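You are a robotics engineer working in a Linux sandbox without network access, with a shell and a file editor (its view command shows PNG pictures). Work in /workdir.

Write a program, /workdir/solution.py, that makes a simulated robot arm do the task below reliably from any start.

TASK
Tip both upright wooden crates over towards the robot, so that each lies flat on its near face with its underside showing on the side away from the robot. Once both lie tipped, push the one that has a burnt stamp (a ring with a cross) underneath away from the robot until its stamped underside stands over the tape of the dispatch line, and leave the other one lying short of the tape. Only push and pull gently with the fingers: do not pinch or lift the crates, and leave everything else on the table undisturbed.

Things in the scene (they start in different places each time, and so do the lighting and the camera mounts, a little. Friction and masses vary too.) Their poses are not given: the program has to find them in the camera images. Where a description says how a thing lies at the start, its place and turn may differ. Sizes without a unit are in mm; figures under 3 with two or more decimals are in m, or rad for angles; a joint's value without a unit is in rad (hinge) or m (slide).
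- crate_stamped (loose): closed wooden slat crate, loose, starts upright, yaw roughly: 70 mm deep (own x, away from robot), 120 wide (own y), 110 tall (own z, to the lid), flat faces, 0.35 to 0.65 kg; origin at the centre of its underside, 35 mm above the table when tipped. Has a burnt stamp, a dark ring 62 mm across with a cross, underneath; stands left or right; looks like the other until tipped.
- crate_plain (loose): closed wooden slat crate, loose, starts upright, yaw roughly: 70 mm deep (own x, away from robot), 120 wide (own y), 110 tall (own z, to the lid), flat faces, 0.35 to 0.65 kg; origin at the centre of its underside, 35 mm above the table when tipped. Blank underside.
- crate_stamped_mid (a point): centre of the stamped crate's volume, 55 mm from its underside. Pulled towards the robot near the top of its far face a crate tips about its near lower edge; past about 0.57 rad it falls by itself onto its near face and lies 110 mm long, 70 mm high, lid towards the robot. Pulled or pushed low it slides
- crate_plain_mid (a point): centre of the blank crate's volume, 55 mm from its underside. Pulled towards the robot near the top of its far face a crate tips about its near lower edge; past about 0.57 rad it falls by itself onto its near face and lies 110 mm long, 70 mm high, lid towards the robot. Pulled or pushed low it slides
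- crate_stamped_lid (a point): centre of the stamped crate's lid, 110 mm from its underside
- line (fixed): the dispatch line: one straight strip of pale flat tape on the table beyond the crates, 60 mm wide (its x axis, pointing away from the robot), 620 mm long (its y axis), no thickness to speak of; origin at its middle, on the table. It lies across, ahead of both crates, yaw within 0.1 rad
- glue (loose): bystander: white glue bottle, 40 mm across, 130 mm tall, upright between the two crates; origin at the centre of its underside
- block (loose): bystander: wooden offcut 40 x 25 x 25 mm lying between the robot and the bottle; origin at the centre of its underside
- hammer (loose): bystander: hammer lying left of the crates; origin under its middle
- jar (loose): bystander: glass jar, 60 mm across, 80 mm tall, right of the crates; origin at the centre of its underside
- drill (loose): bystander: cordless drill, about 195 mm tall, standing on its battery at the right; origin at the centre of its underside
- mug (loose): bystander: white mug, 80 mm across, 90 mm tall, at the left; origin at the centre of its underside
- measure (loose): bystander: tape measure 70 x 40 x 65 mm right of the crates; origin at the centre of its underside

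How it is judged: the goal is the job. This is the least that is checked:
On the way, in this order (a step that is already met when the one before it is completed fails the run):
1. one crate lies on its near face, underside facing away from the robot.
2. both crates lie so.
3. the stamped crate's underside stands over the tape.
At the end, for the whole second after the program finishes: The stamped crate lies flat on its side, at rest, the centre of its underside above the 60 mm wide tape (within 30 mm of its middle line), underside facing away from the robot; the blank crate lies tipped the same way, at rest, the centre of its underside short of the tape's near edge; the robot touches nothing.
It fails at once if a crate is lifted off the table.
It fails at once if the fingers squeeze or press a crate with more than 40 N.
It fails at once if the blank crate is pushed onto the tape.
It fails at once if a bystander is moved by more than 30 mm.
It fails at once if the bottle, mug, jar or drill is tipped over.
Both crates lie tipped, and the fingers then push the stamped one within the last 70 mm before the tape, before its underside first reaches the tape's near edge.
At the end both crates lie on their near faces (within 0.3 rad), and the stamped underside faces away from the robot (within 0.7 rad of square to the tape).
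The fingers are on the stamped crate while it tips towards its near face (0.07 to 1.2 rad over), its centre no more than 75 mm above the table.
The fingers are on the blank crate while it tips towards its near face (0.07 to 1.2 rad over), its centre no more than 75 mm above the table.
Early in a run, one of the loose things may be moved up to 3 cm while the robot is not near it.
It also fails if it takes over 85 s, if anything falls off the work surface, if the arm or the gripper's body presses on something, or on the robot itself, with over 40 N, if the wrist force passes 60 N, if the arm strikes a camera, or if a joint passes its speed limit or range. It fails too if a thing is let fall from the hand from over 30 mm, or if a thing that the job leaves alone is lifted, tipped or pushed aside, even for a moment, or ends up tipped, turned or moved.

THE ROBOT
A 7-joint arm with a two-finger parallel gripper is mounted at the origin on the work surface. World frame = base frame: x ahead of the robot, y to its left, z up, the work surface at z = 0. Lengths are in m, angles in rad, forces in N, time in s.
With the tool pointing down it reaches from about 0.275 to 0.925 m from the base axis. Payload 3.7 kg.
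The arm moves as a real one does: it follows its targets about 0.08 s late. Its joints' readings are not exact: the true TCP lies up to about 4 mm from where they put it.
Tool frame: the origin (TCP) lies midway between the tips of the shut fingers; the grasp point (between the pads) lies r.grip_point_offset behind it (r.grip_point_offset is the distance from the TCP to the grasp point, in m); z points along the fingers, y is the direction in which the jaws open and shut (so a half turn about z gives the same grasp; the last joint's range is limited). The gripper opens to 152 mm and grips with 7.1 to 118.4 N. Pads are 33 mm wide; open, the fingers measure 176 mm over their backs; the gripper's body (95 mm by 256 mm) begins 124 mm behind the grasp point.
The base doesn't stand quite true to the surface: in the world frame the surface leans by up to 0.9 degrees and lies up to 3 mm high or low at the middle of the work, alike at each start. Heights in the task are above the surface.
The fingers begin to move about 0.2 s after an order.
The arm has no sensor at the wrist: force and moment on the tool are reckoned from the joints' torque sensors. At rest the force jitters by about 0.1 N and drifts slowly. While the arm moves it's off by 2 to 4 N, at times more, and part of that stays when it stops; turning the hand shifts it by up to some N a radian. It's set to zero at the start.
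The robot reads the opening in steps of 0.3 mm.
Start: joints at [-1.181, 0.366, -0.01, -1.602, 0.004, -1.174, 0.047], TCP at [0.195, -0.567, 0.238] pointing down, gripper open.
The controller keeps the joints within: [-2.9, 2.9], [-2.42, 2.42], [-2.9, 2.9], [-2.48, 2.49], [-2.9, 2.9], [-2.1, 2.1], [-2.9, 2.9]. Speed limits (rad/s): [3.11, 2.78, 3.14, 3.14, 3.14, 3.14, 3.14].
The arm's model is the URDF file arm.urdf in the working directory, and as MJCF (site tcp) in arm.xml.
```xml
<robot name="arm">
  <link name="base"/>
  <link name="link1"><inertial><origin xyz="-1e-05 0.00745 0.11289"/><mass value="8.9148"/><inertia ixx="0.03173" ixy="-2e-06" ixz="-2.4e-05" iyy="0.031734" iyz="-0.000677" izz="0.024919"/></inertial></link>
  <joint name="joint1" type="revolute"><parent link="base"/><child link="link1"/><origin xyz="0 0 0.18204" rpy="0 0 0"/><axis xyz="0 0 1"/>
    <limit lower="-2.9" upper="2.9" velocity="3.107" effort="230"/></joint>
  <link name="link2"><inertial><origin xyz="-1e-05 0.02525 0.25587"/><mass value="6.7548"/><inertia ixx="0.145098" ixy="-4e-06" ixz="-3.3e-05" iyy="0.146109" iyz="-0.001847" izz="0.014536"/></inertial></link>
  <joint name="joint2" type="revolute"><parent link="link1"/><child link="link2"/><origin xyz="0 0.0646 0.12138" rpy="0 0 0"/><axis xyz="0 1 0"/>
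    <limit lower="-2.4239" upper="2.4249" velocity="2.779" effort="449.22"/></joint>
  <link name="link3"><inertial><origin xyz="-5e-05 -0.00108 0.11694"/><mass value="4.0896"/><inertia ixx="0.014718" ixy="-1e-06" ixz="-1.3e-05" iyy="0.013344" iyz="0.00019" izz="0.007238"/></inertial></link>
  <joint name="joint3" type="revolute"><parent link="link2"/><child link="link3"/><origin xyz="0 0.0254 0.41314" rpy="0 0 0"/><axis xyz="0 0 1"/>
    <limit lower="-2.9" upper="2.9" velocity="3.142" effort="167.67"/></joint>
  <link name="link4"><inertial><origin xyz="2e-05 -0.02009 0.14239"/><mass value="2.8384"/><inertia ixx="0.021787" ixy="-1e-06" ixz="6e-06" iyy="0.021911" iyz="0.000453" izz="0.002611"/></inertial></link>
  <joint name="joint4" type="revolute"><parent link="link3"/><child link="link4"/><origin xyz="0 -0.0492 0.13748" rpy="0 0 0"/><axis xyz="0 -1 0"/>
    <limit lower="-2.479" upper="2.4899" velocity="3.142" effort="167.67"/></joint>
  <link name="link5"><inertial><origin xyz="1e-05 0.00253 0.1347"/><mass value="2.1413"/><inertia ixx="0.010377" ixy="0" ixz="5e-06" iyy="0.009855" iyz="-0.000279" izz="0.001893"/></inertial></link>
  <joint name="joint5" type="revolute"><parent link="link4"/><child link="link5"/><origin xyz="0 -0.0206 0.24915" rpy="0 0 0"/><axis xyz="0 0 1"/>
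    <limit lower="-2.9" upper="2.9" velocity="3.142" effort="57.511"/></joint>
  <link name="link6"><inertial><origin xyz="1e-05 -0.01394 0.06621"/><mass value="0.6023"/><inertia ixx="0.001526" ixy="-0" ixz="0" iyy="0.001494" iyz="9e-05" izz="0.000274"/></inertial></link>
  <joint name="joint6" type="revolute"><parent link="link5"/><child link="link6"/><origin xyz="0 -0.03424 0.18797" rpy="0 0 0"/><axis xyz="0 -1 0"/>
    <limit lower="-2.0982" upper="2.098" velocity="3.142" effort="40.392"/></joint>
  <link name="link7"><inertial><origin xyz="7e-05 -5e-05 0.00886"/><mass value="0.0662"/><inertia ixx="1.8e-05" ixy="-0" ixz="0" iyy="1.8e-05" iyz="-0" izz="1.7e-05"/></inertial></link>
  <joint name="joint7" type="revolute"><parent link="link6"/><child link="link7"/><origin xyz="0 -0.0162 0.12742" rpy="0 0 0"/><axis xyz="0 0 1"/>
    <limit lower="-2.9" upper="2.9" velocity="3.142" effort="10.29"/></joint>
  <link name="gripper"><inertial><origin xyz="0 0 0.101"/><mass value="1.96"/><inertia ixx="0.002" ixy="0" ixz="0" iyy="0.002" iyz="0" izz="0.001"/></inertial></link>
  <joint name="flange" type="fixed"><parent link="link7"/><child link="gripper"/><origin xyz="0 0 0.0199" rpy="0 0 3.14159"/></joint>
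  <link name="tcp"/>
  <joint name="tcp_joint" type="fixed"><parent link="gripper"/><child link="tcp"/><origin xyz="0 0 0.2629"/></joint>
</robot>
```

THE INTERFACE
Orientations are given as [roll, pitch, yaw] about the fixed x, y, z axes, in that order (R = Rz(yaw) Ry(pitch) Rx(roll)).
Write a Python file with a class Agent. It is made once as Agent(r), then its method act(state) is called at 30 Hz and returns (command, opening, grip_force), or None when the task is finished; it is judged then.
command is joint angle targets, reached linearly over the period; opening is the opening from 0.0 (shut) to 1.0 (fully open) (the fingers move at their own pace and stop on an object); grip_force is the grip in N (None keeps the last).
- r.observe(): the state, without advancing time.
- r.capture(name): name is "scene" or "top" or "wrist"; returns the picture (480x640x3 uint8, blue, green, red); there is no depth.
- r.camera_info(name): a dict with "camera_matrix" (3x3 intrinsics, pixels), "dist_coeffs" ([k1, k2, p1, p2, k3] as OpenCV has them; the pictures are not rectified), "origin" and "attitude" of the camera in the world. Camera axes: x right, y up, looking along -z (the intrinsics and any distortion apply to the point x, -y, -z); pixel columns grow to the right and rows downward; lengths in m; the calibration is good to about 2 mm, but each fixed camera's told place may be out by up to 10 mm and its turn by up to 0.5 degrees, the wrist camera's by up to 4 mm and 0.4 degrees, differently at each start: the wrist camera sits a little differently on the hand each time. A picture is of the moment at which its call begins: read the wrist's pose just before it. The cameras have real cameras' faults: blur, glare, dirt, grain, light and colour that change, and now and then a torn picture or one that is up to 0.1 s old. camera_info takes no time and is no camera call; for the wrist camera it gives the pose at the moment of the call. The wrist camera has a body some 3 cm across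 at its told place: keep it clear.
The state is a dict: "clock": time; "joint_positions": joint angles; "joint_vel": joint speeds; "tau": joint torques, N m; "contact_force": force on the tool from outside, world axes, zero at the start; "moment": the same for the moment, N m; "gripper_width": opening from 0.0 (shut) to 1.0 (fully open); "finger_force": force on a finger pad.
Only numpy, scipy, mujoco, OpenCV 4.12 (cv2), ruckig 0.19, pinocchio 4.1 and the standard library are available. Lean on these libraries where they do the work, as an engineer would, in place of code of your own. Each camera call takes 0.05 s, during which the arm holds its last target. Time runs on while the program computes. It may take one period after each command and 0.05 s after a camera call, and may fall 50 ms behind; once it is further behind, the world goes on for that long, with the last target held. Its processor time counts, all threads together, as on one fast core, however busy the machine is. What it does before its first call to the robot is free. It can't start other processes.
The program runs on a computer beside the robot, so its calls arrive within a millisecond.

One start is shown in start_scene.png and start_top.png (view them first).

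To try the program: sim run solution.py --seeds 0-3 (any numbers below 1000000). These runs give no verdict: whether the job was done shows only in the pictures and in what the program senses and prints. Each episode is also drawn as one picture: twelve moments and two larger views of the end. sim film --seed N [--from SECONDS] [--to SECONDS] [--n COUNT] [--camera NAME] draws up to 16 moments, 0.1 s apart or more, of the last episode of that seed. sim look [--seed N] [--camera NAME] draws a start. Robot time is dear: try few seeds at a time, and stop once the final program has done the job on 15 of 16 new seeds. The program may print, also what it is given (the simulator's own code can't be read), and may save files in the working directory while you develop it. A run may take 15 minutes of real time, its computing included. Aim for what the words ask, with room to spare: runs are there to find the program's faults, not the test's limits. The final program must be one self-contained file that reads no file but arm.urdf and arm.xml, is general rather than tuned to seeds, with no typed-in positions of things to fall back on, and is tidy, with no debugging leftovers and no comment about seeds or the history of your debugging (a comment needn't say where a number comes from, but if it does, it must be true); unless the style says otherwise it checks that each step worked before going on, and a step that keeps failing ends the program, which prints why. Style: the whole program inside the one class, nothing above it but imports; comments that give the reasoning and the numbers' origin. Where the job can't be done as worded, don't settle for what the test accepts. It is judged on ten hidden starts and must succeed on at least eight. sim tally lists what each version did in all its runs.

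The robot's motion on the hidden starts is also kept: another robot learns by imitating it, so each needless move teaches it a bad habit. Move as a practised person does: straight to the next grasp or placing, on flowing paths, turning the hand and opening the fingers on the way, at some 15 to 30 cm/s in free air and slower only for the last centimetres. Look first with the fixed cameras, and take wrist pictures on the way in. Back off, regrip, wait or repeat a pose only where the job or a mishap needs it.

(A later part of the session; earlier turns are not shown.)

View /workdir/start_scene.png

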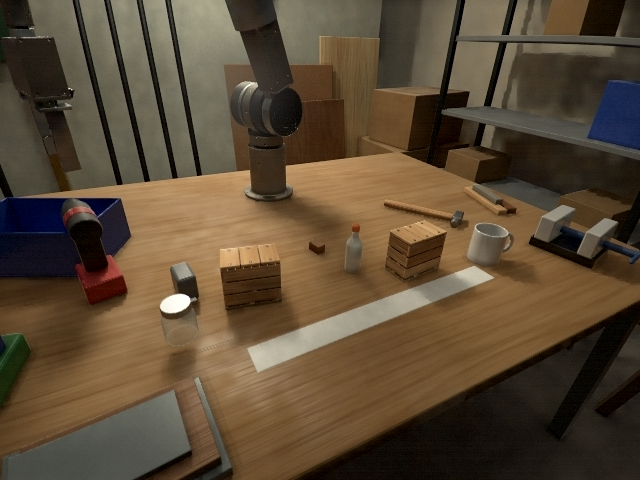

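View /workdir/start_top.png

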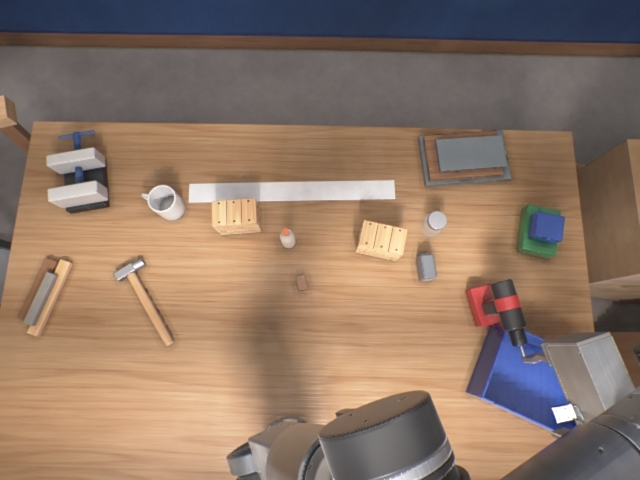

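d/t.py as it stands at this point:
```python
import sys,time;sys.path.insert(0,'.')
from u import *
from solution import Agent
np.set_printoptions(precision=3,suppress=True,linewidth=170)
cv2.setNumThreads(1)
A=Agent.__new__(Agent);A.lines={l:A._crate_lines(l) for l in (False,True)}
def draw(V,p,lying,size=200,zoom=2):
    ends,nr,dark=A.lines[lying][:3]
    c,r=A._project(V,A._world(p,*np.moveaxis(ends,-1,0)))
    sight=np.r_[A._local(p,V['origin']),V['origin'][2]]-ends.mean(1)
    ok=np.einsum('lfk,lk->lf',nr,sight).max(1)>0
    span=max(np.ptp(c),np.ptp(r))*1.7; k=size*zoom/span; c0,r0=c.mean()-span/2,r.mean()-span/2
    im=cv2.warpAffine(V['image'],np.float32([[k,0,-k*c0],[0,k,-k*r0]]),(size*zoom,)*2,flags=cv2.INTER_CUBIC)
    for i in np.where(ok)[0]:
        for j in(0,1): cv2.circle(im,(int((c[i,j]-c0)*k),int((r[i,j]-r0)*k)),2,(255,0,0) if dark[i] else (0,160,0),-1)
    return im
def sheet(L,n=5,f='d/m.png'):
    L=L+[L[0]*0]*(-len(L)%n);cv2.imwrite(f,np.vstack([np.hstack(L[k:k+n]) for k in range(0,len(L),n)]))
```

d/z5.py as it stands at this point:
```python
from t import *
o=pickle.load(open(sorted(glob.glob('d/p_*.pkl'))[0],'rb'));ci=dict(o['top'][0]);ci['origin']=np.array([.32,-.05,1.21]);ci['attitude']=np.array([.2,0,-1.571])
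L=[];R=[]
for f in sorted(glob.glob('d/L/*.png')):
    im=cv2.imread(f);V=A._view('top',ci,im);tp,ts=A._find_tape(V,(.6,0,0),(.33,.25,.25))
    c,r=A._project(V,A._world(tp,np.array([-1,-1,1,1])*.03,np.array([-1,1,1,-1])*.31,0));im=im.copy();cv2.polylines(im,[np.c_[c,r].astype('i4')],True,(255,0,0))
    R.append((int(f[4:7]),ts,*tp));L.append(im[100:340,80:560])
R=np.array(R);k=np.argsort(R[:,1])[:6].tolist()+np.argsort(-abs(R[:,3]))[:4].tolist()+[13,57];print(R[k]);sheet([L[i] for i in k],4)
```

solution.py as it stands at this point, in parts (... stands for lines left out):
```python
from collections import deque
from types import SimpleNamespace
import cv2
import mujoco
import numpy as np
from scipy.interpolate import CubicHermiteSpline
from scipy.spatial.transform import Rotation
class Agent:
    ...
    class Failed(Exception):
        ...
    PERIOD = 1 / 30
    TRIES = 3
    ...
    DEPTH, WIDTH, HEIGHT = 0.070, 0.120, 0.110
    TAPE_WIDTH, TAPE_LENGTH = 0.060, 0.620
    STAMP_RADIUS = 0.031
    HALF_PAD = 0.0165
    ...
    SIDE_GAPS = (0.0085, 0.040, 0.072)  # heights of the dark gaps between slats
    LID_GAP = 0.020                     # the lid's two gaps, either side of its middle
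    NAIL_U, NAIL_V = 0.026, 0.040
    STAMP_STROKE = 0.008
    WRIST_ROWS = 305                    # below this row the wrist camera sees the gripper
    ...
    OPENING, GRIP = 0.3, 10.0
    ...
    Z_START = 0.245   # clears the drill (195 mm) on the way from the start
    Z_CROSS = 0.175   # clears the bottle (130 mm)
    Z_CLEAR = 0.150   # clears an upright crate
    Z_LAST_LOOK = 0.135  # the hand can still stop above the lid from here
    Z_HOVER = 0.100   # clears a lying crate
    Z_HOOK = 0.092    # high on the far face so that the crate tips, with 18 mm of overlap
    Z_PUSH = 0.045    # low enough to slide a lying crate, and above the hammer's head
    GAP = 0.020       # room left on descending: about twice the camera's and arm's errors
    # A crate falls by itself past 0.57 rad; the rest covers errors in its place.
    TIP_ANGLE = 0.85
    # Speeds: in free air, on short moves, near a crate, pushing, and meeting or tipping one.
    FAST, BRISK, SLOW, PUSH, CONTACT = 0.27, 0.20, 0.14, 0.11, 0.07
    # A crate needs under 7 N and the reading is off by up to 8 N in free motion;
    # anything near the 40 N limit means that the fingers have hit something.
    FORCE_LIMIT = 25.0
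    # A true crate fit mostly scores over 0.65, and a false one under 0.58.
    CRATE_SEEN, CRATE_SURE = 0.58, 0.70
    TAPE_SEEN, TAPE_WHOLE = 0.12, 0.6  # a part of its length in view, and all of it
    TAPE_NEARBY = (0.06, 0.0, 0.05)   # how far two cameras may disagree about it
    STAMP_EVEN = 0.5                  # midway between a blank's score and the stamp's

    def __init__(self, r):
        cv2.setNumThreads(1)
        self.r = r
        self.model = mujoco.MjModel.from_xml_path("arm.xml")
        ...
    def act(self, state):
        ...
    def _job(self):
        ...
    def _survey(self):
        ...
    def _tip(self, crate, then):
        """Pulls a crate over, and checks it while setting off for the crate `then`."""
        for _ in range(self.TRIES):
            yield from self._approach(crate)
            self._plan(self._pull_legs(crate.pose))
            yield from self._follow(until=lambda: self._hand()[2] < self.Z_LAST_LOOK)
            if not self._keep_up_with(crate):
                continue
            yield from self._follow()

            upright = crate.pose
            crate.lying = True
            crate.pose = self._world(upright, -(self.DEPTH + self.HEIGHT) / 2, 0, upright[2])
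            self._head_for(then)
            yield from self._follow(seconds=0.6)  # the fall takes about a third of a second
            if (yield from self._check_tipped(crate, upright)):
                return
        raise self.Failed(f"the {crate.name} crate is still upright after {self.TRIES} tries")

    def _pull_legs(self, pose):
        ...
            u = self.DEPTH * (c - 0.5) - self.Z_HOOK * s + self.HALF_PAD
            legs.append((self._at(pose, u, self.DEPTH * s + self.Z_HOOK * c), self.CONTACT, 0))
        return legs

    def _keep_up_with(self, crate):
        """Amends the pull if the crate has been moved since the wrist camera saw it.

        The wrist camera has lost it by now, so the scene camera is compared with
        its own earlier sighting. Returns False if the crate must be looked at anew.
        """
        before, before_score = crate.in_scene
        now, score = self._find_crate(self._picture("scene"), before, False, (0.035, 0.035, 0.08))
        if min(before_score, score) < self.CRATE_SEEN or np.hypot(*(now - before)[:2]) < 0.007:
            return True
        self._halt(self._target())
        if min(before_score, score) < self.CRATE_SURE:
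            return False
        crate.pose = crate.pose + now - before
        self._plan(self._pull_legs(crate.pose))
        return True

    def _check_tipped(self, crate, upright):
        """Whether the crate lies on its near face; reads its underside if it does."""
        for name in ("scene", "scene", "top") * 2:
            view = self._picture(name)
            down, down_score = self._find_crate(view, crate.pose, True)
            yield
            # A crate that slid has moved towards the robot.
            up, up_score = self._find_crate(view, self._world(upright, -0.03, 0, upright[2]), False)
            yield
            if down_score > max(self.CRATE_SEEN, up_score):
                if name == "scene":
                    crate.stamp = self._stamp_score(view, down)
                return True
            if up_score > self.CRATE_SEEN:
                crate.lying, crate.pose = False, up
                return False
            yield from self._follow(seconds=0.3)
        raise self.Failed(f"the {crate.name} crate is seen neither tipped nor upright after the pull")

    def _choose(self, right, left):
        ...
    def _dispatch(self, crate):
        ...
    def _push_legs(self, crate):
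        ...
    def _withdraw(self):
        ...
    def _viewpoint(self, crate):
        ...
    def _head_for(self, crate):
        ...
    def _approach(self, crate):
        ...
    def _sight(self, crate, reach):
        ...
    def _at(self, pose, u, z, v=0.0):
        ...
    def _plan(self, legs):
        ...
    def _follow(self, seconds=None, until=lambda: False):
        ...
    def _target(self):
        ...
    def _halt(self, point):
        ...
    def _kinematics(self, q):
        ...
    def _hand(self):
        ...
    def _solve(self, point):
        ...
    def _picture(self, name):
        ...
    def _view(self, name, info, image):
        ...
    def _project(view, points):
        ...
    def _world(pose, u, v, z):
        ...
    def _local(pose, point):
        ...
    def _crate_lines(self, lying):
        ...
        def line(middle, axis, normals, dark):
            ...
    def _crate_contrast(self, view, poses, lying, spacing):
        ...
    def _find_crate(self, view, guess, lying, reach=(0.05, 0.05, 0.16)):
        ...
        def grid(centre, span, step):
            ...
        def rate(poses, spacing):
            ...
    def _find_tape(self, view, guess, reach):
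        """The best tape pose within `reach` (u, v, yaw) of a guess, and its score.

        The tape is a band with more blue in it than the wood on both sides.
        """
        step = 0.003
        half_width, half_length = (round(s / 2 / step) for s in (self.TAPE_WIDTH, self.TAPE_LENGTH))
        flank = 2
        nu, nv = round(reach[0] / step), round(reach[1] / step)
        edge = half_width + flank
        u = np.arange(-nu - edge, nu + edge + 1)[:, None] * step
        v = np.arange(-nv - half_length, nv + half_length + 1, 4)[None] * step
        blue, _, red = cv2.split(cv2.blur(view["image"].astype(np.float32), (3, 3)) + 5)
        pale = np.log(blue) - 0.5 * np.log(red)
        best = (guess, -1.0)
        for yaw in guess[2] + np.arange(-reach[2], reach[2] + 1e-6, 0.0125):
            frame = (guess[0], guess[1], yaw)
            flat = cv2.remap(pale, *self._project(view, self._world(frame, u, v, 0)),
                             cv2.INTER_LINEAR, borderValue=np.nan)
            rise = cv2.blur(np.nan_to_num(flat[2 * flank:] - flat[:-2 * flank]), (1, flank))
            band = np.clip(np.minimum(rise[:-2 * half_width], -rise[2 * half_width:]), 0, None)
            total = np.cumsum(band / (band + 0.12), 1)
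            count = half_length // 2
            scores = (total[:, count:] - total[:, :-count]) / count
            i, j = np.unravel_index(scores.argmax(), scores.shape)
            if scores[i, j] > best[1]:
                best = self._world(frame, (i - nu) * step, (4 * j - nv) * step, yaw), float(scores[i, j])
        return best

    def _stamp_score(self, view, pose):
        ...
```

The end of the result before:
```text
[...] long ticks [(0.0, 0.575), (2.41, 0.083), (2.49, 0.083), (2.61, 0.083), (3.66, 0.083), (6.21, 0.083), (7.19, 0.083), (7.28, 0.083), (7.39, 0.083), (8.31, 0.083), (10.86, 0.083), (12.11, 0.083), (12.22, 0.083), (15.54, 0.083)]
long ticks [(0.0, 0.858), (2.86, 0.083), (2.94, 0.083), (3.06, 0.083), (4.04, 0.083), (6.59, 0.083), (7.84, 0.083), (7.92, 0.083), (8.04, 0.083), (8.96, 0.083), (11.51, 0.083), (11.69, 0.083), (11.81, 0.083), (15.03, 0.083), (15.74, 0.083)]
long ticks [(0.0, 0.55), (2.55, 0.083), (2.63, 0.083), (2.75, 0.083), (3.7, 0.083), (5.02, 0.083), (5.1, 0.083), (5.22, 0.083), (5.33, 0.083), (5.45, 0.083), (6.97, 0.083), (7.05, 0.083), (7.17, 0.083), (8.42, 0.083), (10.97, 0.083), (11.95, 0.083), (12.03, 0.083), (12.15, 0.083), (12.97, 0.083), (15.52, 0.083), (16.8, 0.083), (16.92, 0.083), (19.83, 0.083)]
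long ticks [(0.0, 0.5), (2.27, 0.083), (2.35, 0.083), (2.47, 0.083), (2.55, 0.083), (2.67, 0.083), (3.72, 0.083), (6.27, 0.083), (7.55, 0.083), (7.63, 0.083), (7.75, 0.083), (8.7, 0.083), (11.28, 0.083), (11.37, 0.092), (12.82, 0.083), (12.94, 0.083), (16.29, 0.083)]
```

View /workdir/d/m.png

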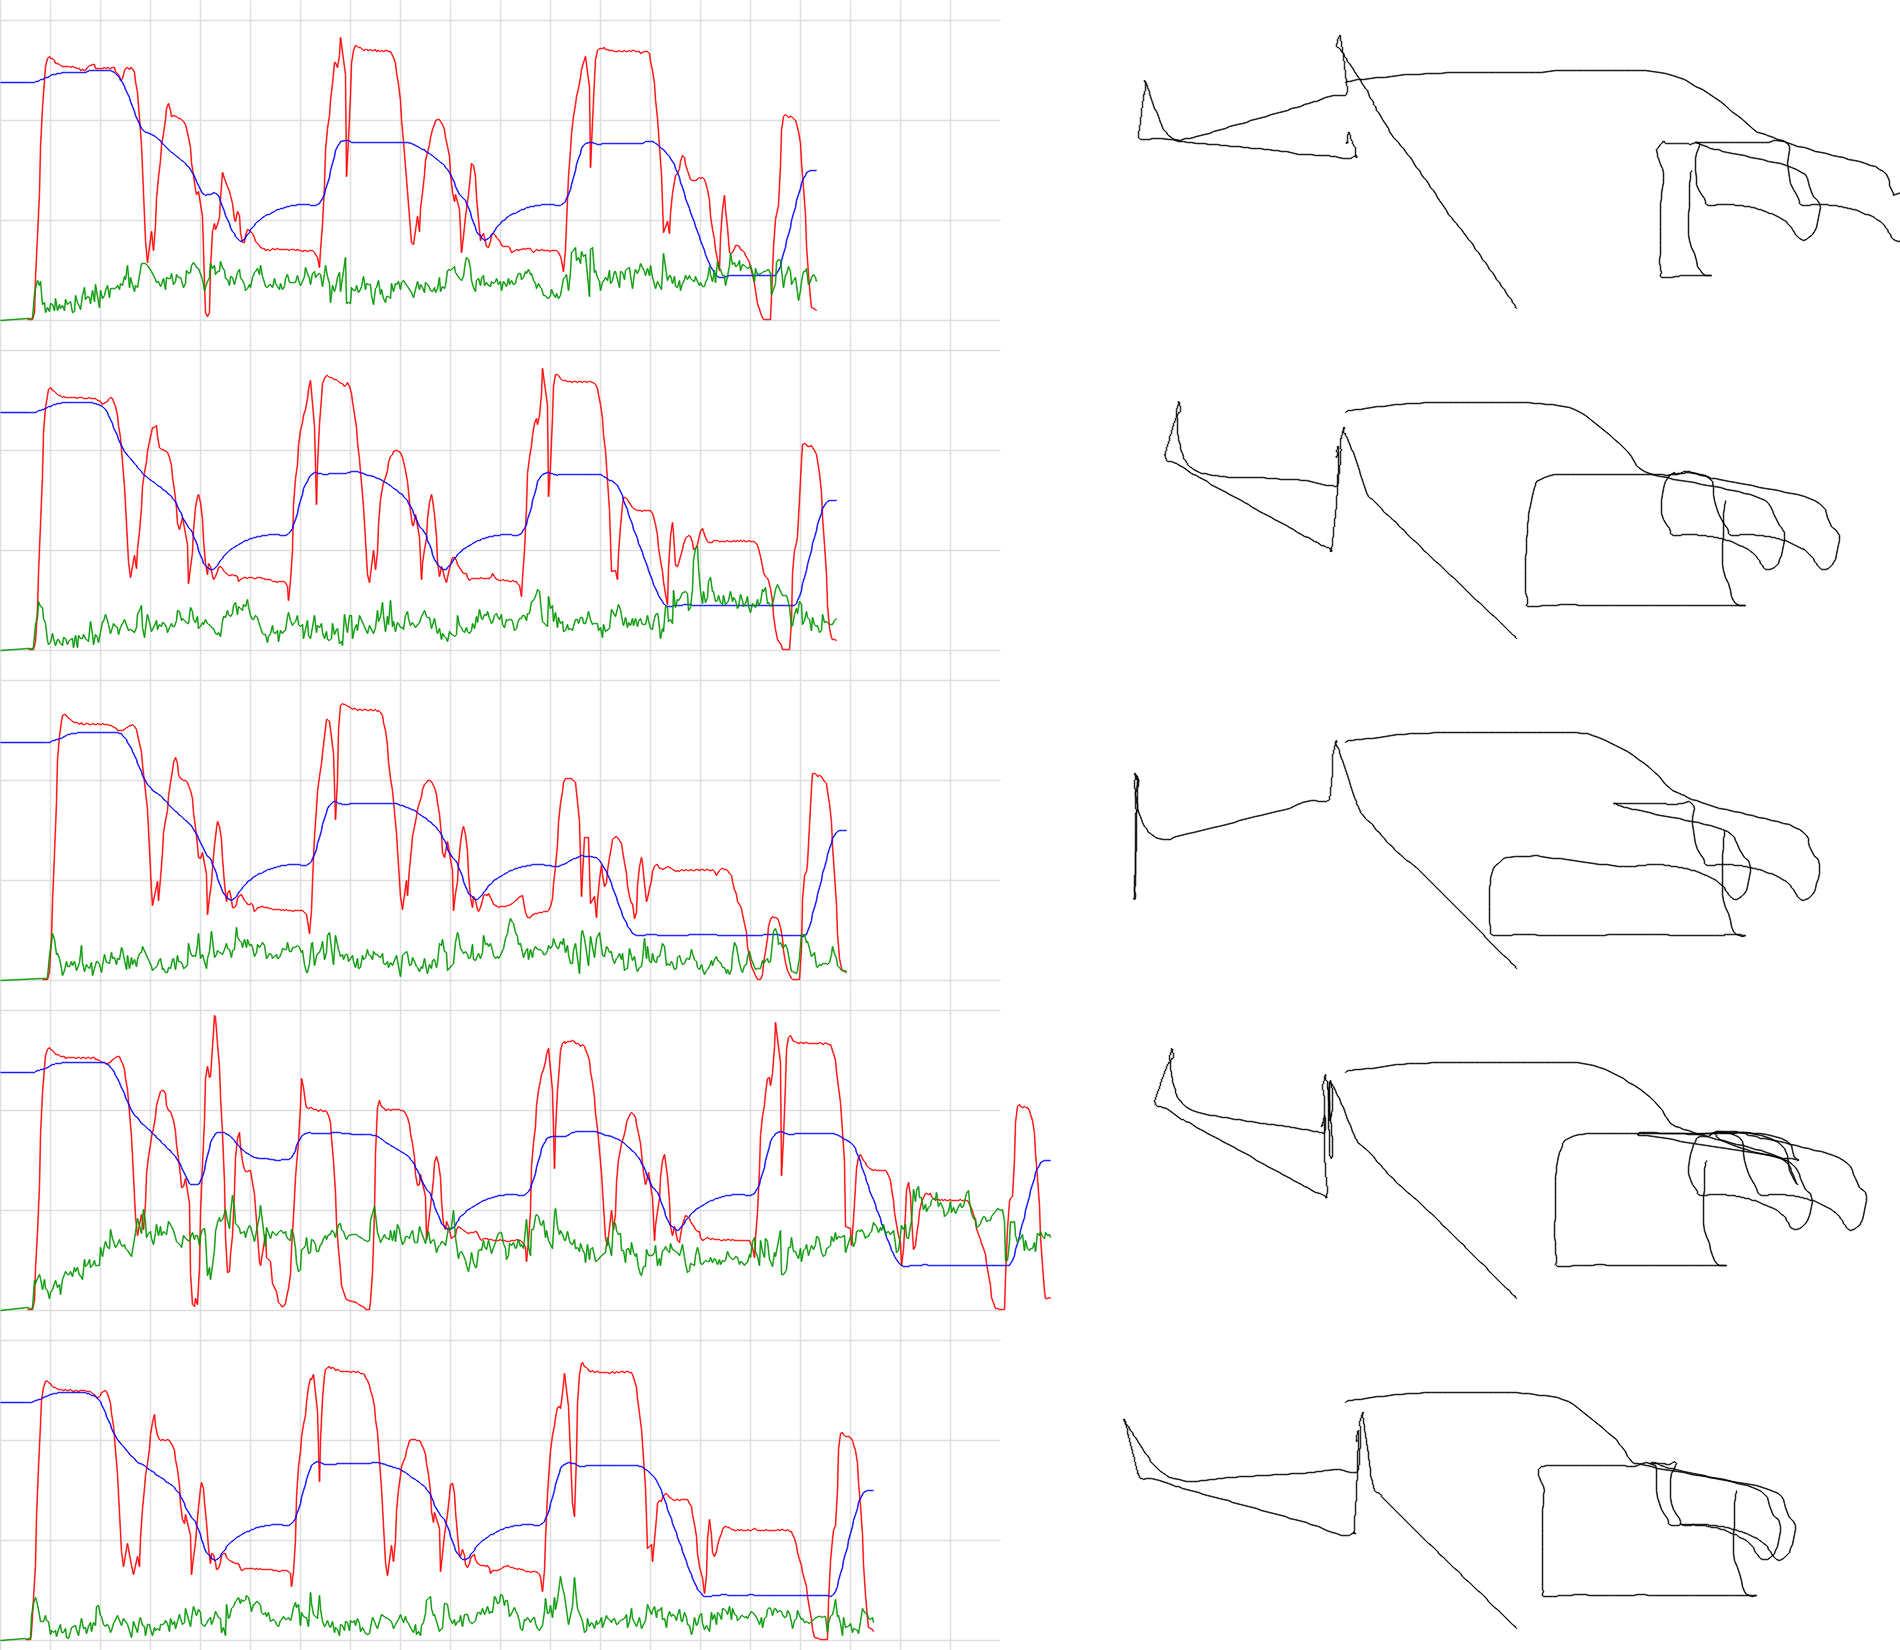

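```bash
cd /workdir; cat > d/z5.py <<'E'
from t import *
L=[]
for f in sorted(glob.glob('d/t_*.pkl'))[-5:]:
    log,tr=pickle.load(open(f,'rb'))
    for k,V,g,_,a,(tp,ts) in [l for l in log if l[0]=='tape' and l[1]['name']=='wrist'][-3:]:
        im=V['image'].copy()
        for e in(-.03,.03):
            c,r=A._project(V,A._world(tp,e,np.linspace(-.31,.31,30),0));cv2.polylines(im,[np.c_[c,r].astype('i4')],False,(255,0,0))
        L.append(im)
sheet(L,3)
E
python3 d/z5.py
```

View /workdir/d/m.png

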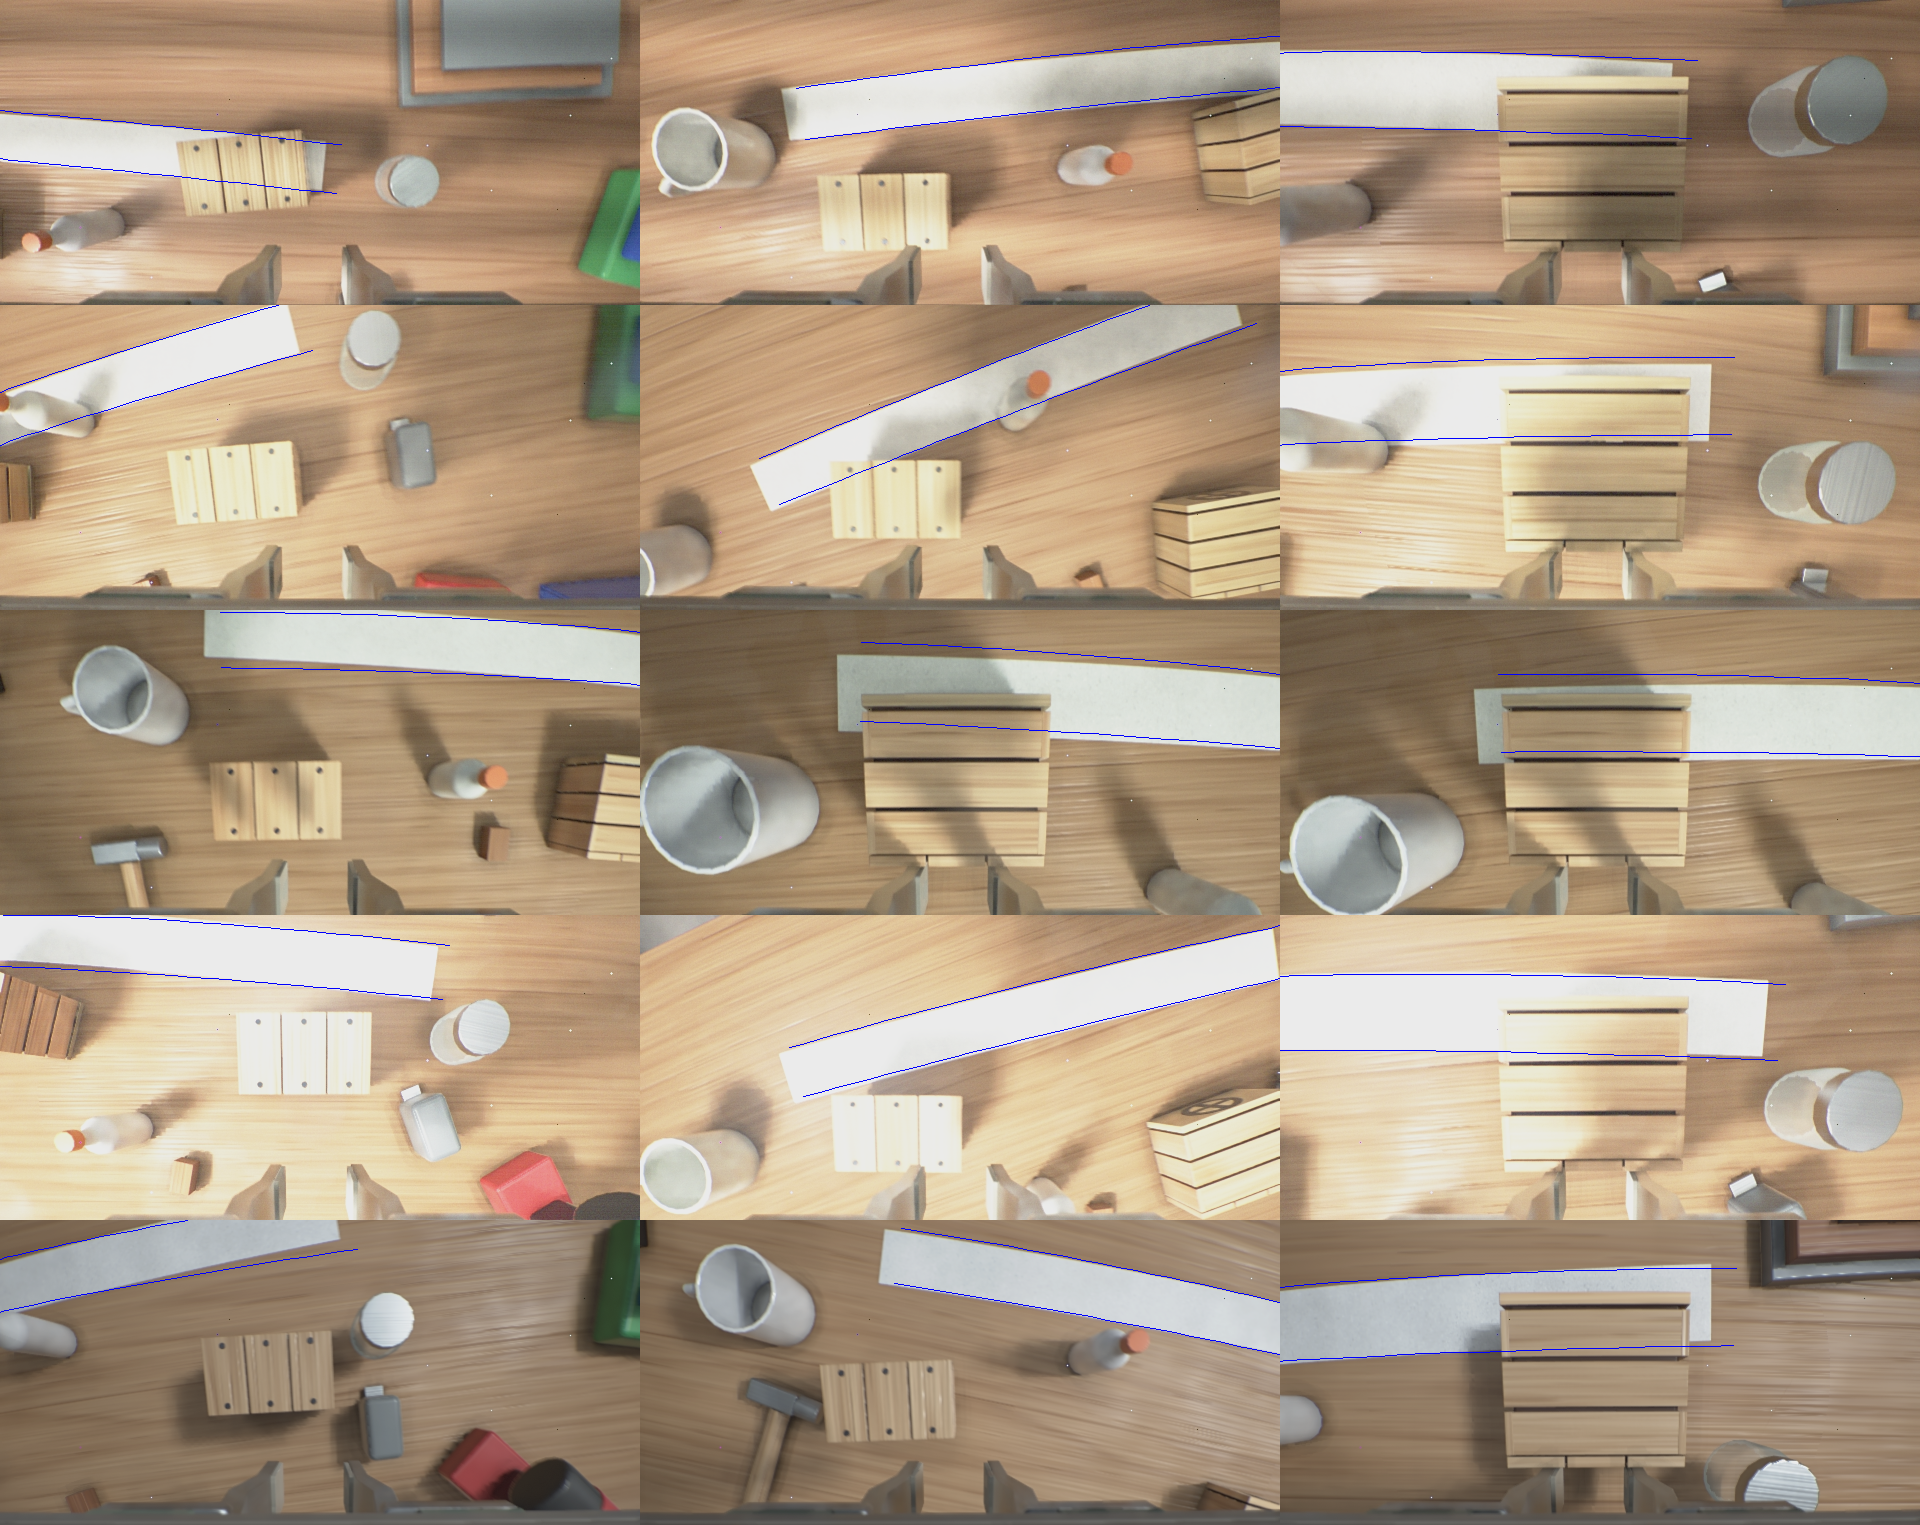

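```bash
cd /workdir; python3 - <<'E'
s=open('solution.py').read()
s=s.replace('''        flank = 2
''','').replace("edge = half_width + flank","edge = half_width + 1")
s=s.replace('''            rise = cv2.blur(np.nan_to_num(flat[2 * flank:] - flat[:-2 * flank]), (1, flank))
            band = np.clip(np.minimum(rise[:-2 * half_width], -rise[2 * half_width:]), 0, None)
''','''            rise = cv2.GaussianBlur(flat[2:] - flat[:-2], (1, 3), 0)
            # The weaker edge counts; where one is out of the picture, the other does.
            band = np.fmax(np.fmin(rise[:-2 * half_width], -rise[2 * half_width:]), 0)
''').replace("band / (band + 0.12)","band / (band + 0.1)")
s=s.replace("TAPE_NEARBY = (0.06, 0.0, 0.05)","TAPE_NEARBY = (0.06, 0.0, 0.0375)")
a=s.index('        The wrist camera has lost it');b=s.index('    def _check_tipped')
s=s[:a]+'''        The wrist camera has lost it by now, so the scene camera is compared with
        its own earlier sighting, which it repeats to about 2 mm.
        """
        before, before_score = crate.in_scene
        now, score = self._find_crate(self._picture("scene"), before, False, (0.035, 0.035, 0.08))
        if min(before_score, score) > self.CRATE_SEEN and np.hypot(*(now - before)[:2]) > 0.007:
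            crate.pose = crate.pose + now - before
            self._halt(self._target())
            self._plan(self._pull_legs(crate.pose))

'''+s[b:]
s=s.replace('''            if not self._keep_up_with(crate):
                continue
''','''            self._keep_up_with(crate)
''')
s=s.replace('''            if up_score > self.CRATE_SEEN:
                crate.lying''','''            if up_score > max(self.CRATE_SEEN, down_score + 0.1):
                crate.lying''')
s=s.replace("0.27, 0.20, 0.14, 0.11, 0.07","0.26, 0.18, 0.14, 0.11, 0.07")
open('solution.py','w').write(s)
E
sed -i 's/^        im=V\[.image.\].copy()/        tp,ts=A._find_tape(V,g,A.TAPE_NEARBY);print(round(ts,2),end=" ");im=V["image"].copy()/' d/z5.py
cat >> d/z5.py <<'E'
print()
for f in sorted(glob.glob('d/p_*.pkl')):
    o=pickle.load(open(f,'rb'));print([(A._find_tape(A._view(n,o[n][0],o[n][1][0]),*r)) for n in('top','scene') for r in [((.6,0,0),(.33,.25,.15))]], 'false',[round(A._find_tape(A._view(n,o[n][0],o[n][1][0]),(.4,0,0),(.06,0,.04))[1],2) for n in('top','scene')])
E
python3 d/z5.py
```

View /workdir/d/m.png

```text
0.33 0.71 0.36 0.42 0.59 0.34 0.66 0.28 0.35 0.56 0.69 0.37 0.53 0.6 0.39 
[(array([0.705, 0.036, 0.088]), 0.4776403307914734), (array([0.725, 0.016, 0.1  ]), 0.6405630111694336)] false [0.08, 0.03]
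[(array([ 0.727, -0.023, -0.112]), 0.6096983551979065), (array([ 0.713, -0.02 , -0.1  ]), 0.60039222240448)] false [0.08, 0.04]
[(array([ 0.73 ,  0.005, -0.075]), 0.4820668399333954), (array([ 0.714, -0.004, -0.062]), 0.6827685236930847)] false [0.07, 0.04]
[(array([ 0.737, -0.019, -0.075]), 0.5836222171783447), (array([ 0.74 , -0.018, -0.062]), 0.6545228958129883)] false [0.1, 0.04]
[(array([ 0.702,  0.031, -0.075]), 0.7068678140640259), (array([ 0.715,  0.02 , -0.062]), 0.6769329905509949)] false [0.08, 0.03]
[(array([ 0.684, -0.004, -0.087]), 0.11163652688264847), (array([ 0.695, -0.017, -0.087]), 0.7484075427055359)] false [0.01, 0.07]
[(array([0.728, 0.025, 0.075]), 0.6979166865348816), (array([0.719, 0.024, 0.075]), 0.7115736603736877)] false [0.07, 0.07]
[(array([ 0.71 ,  0.017, -0.087]), 0.4905041456222534), (array([ 0.724,  0.004, -0.087]), 0.6227267384529114)] false [0.09, 0.04]
```

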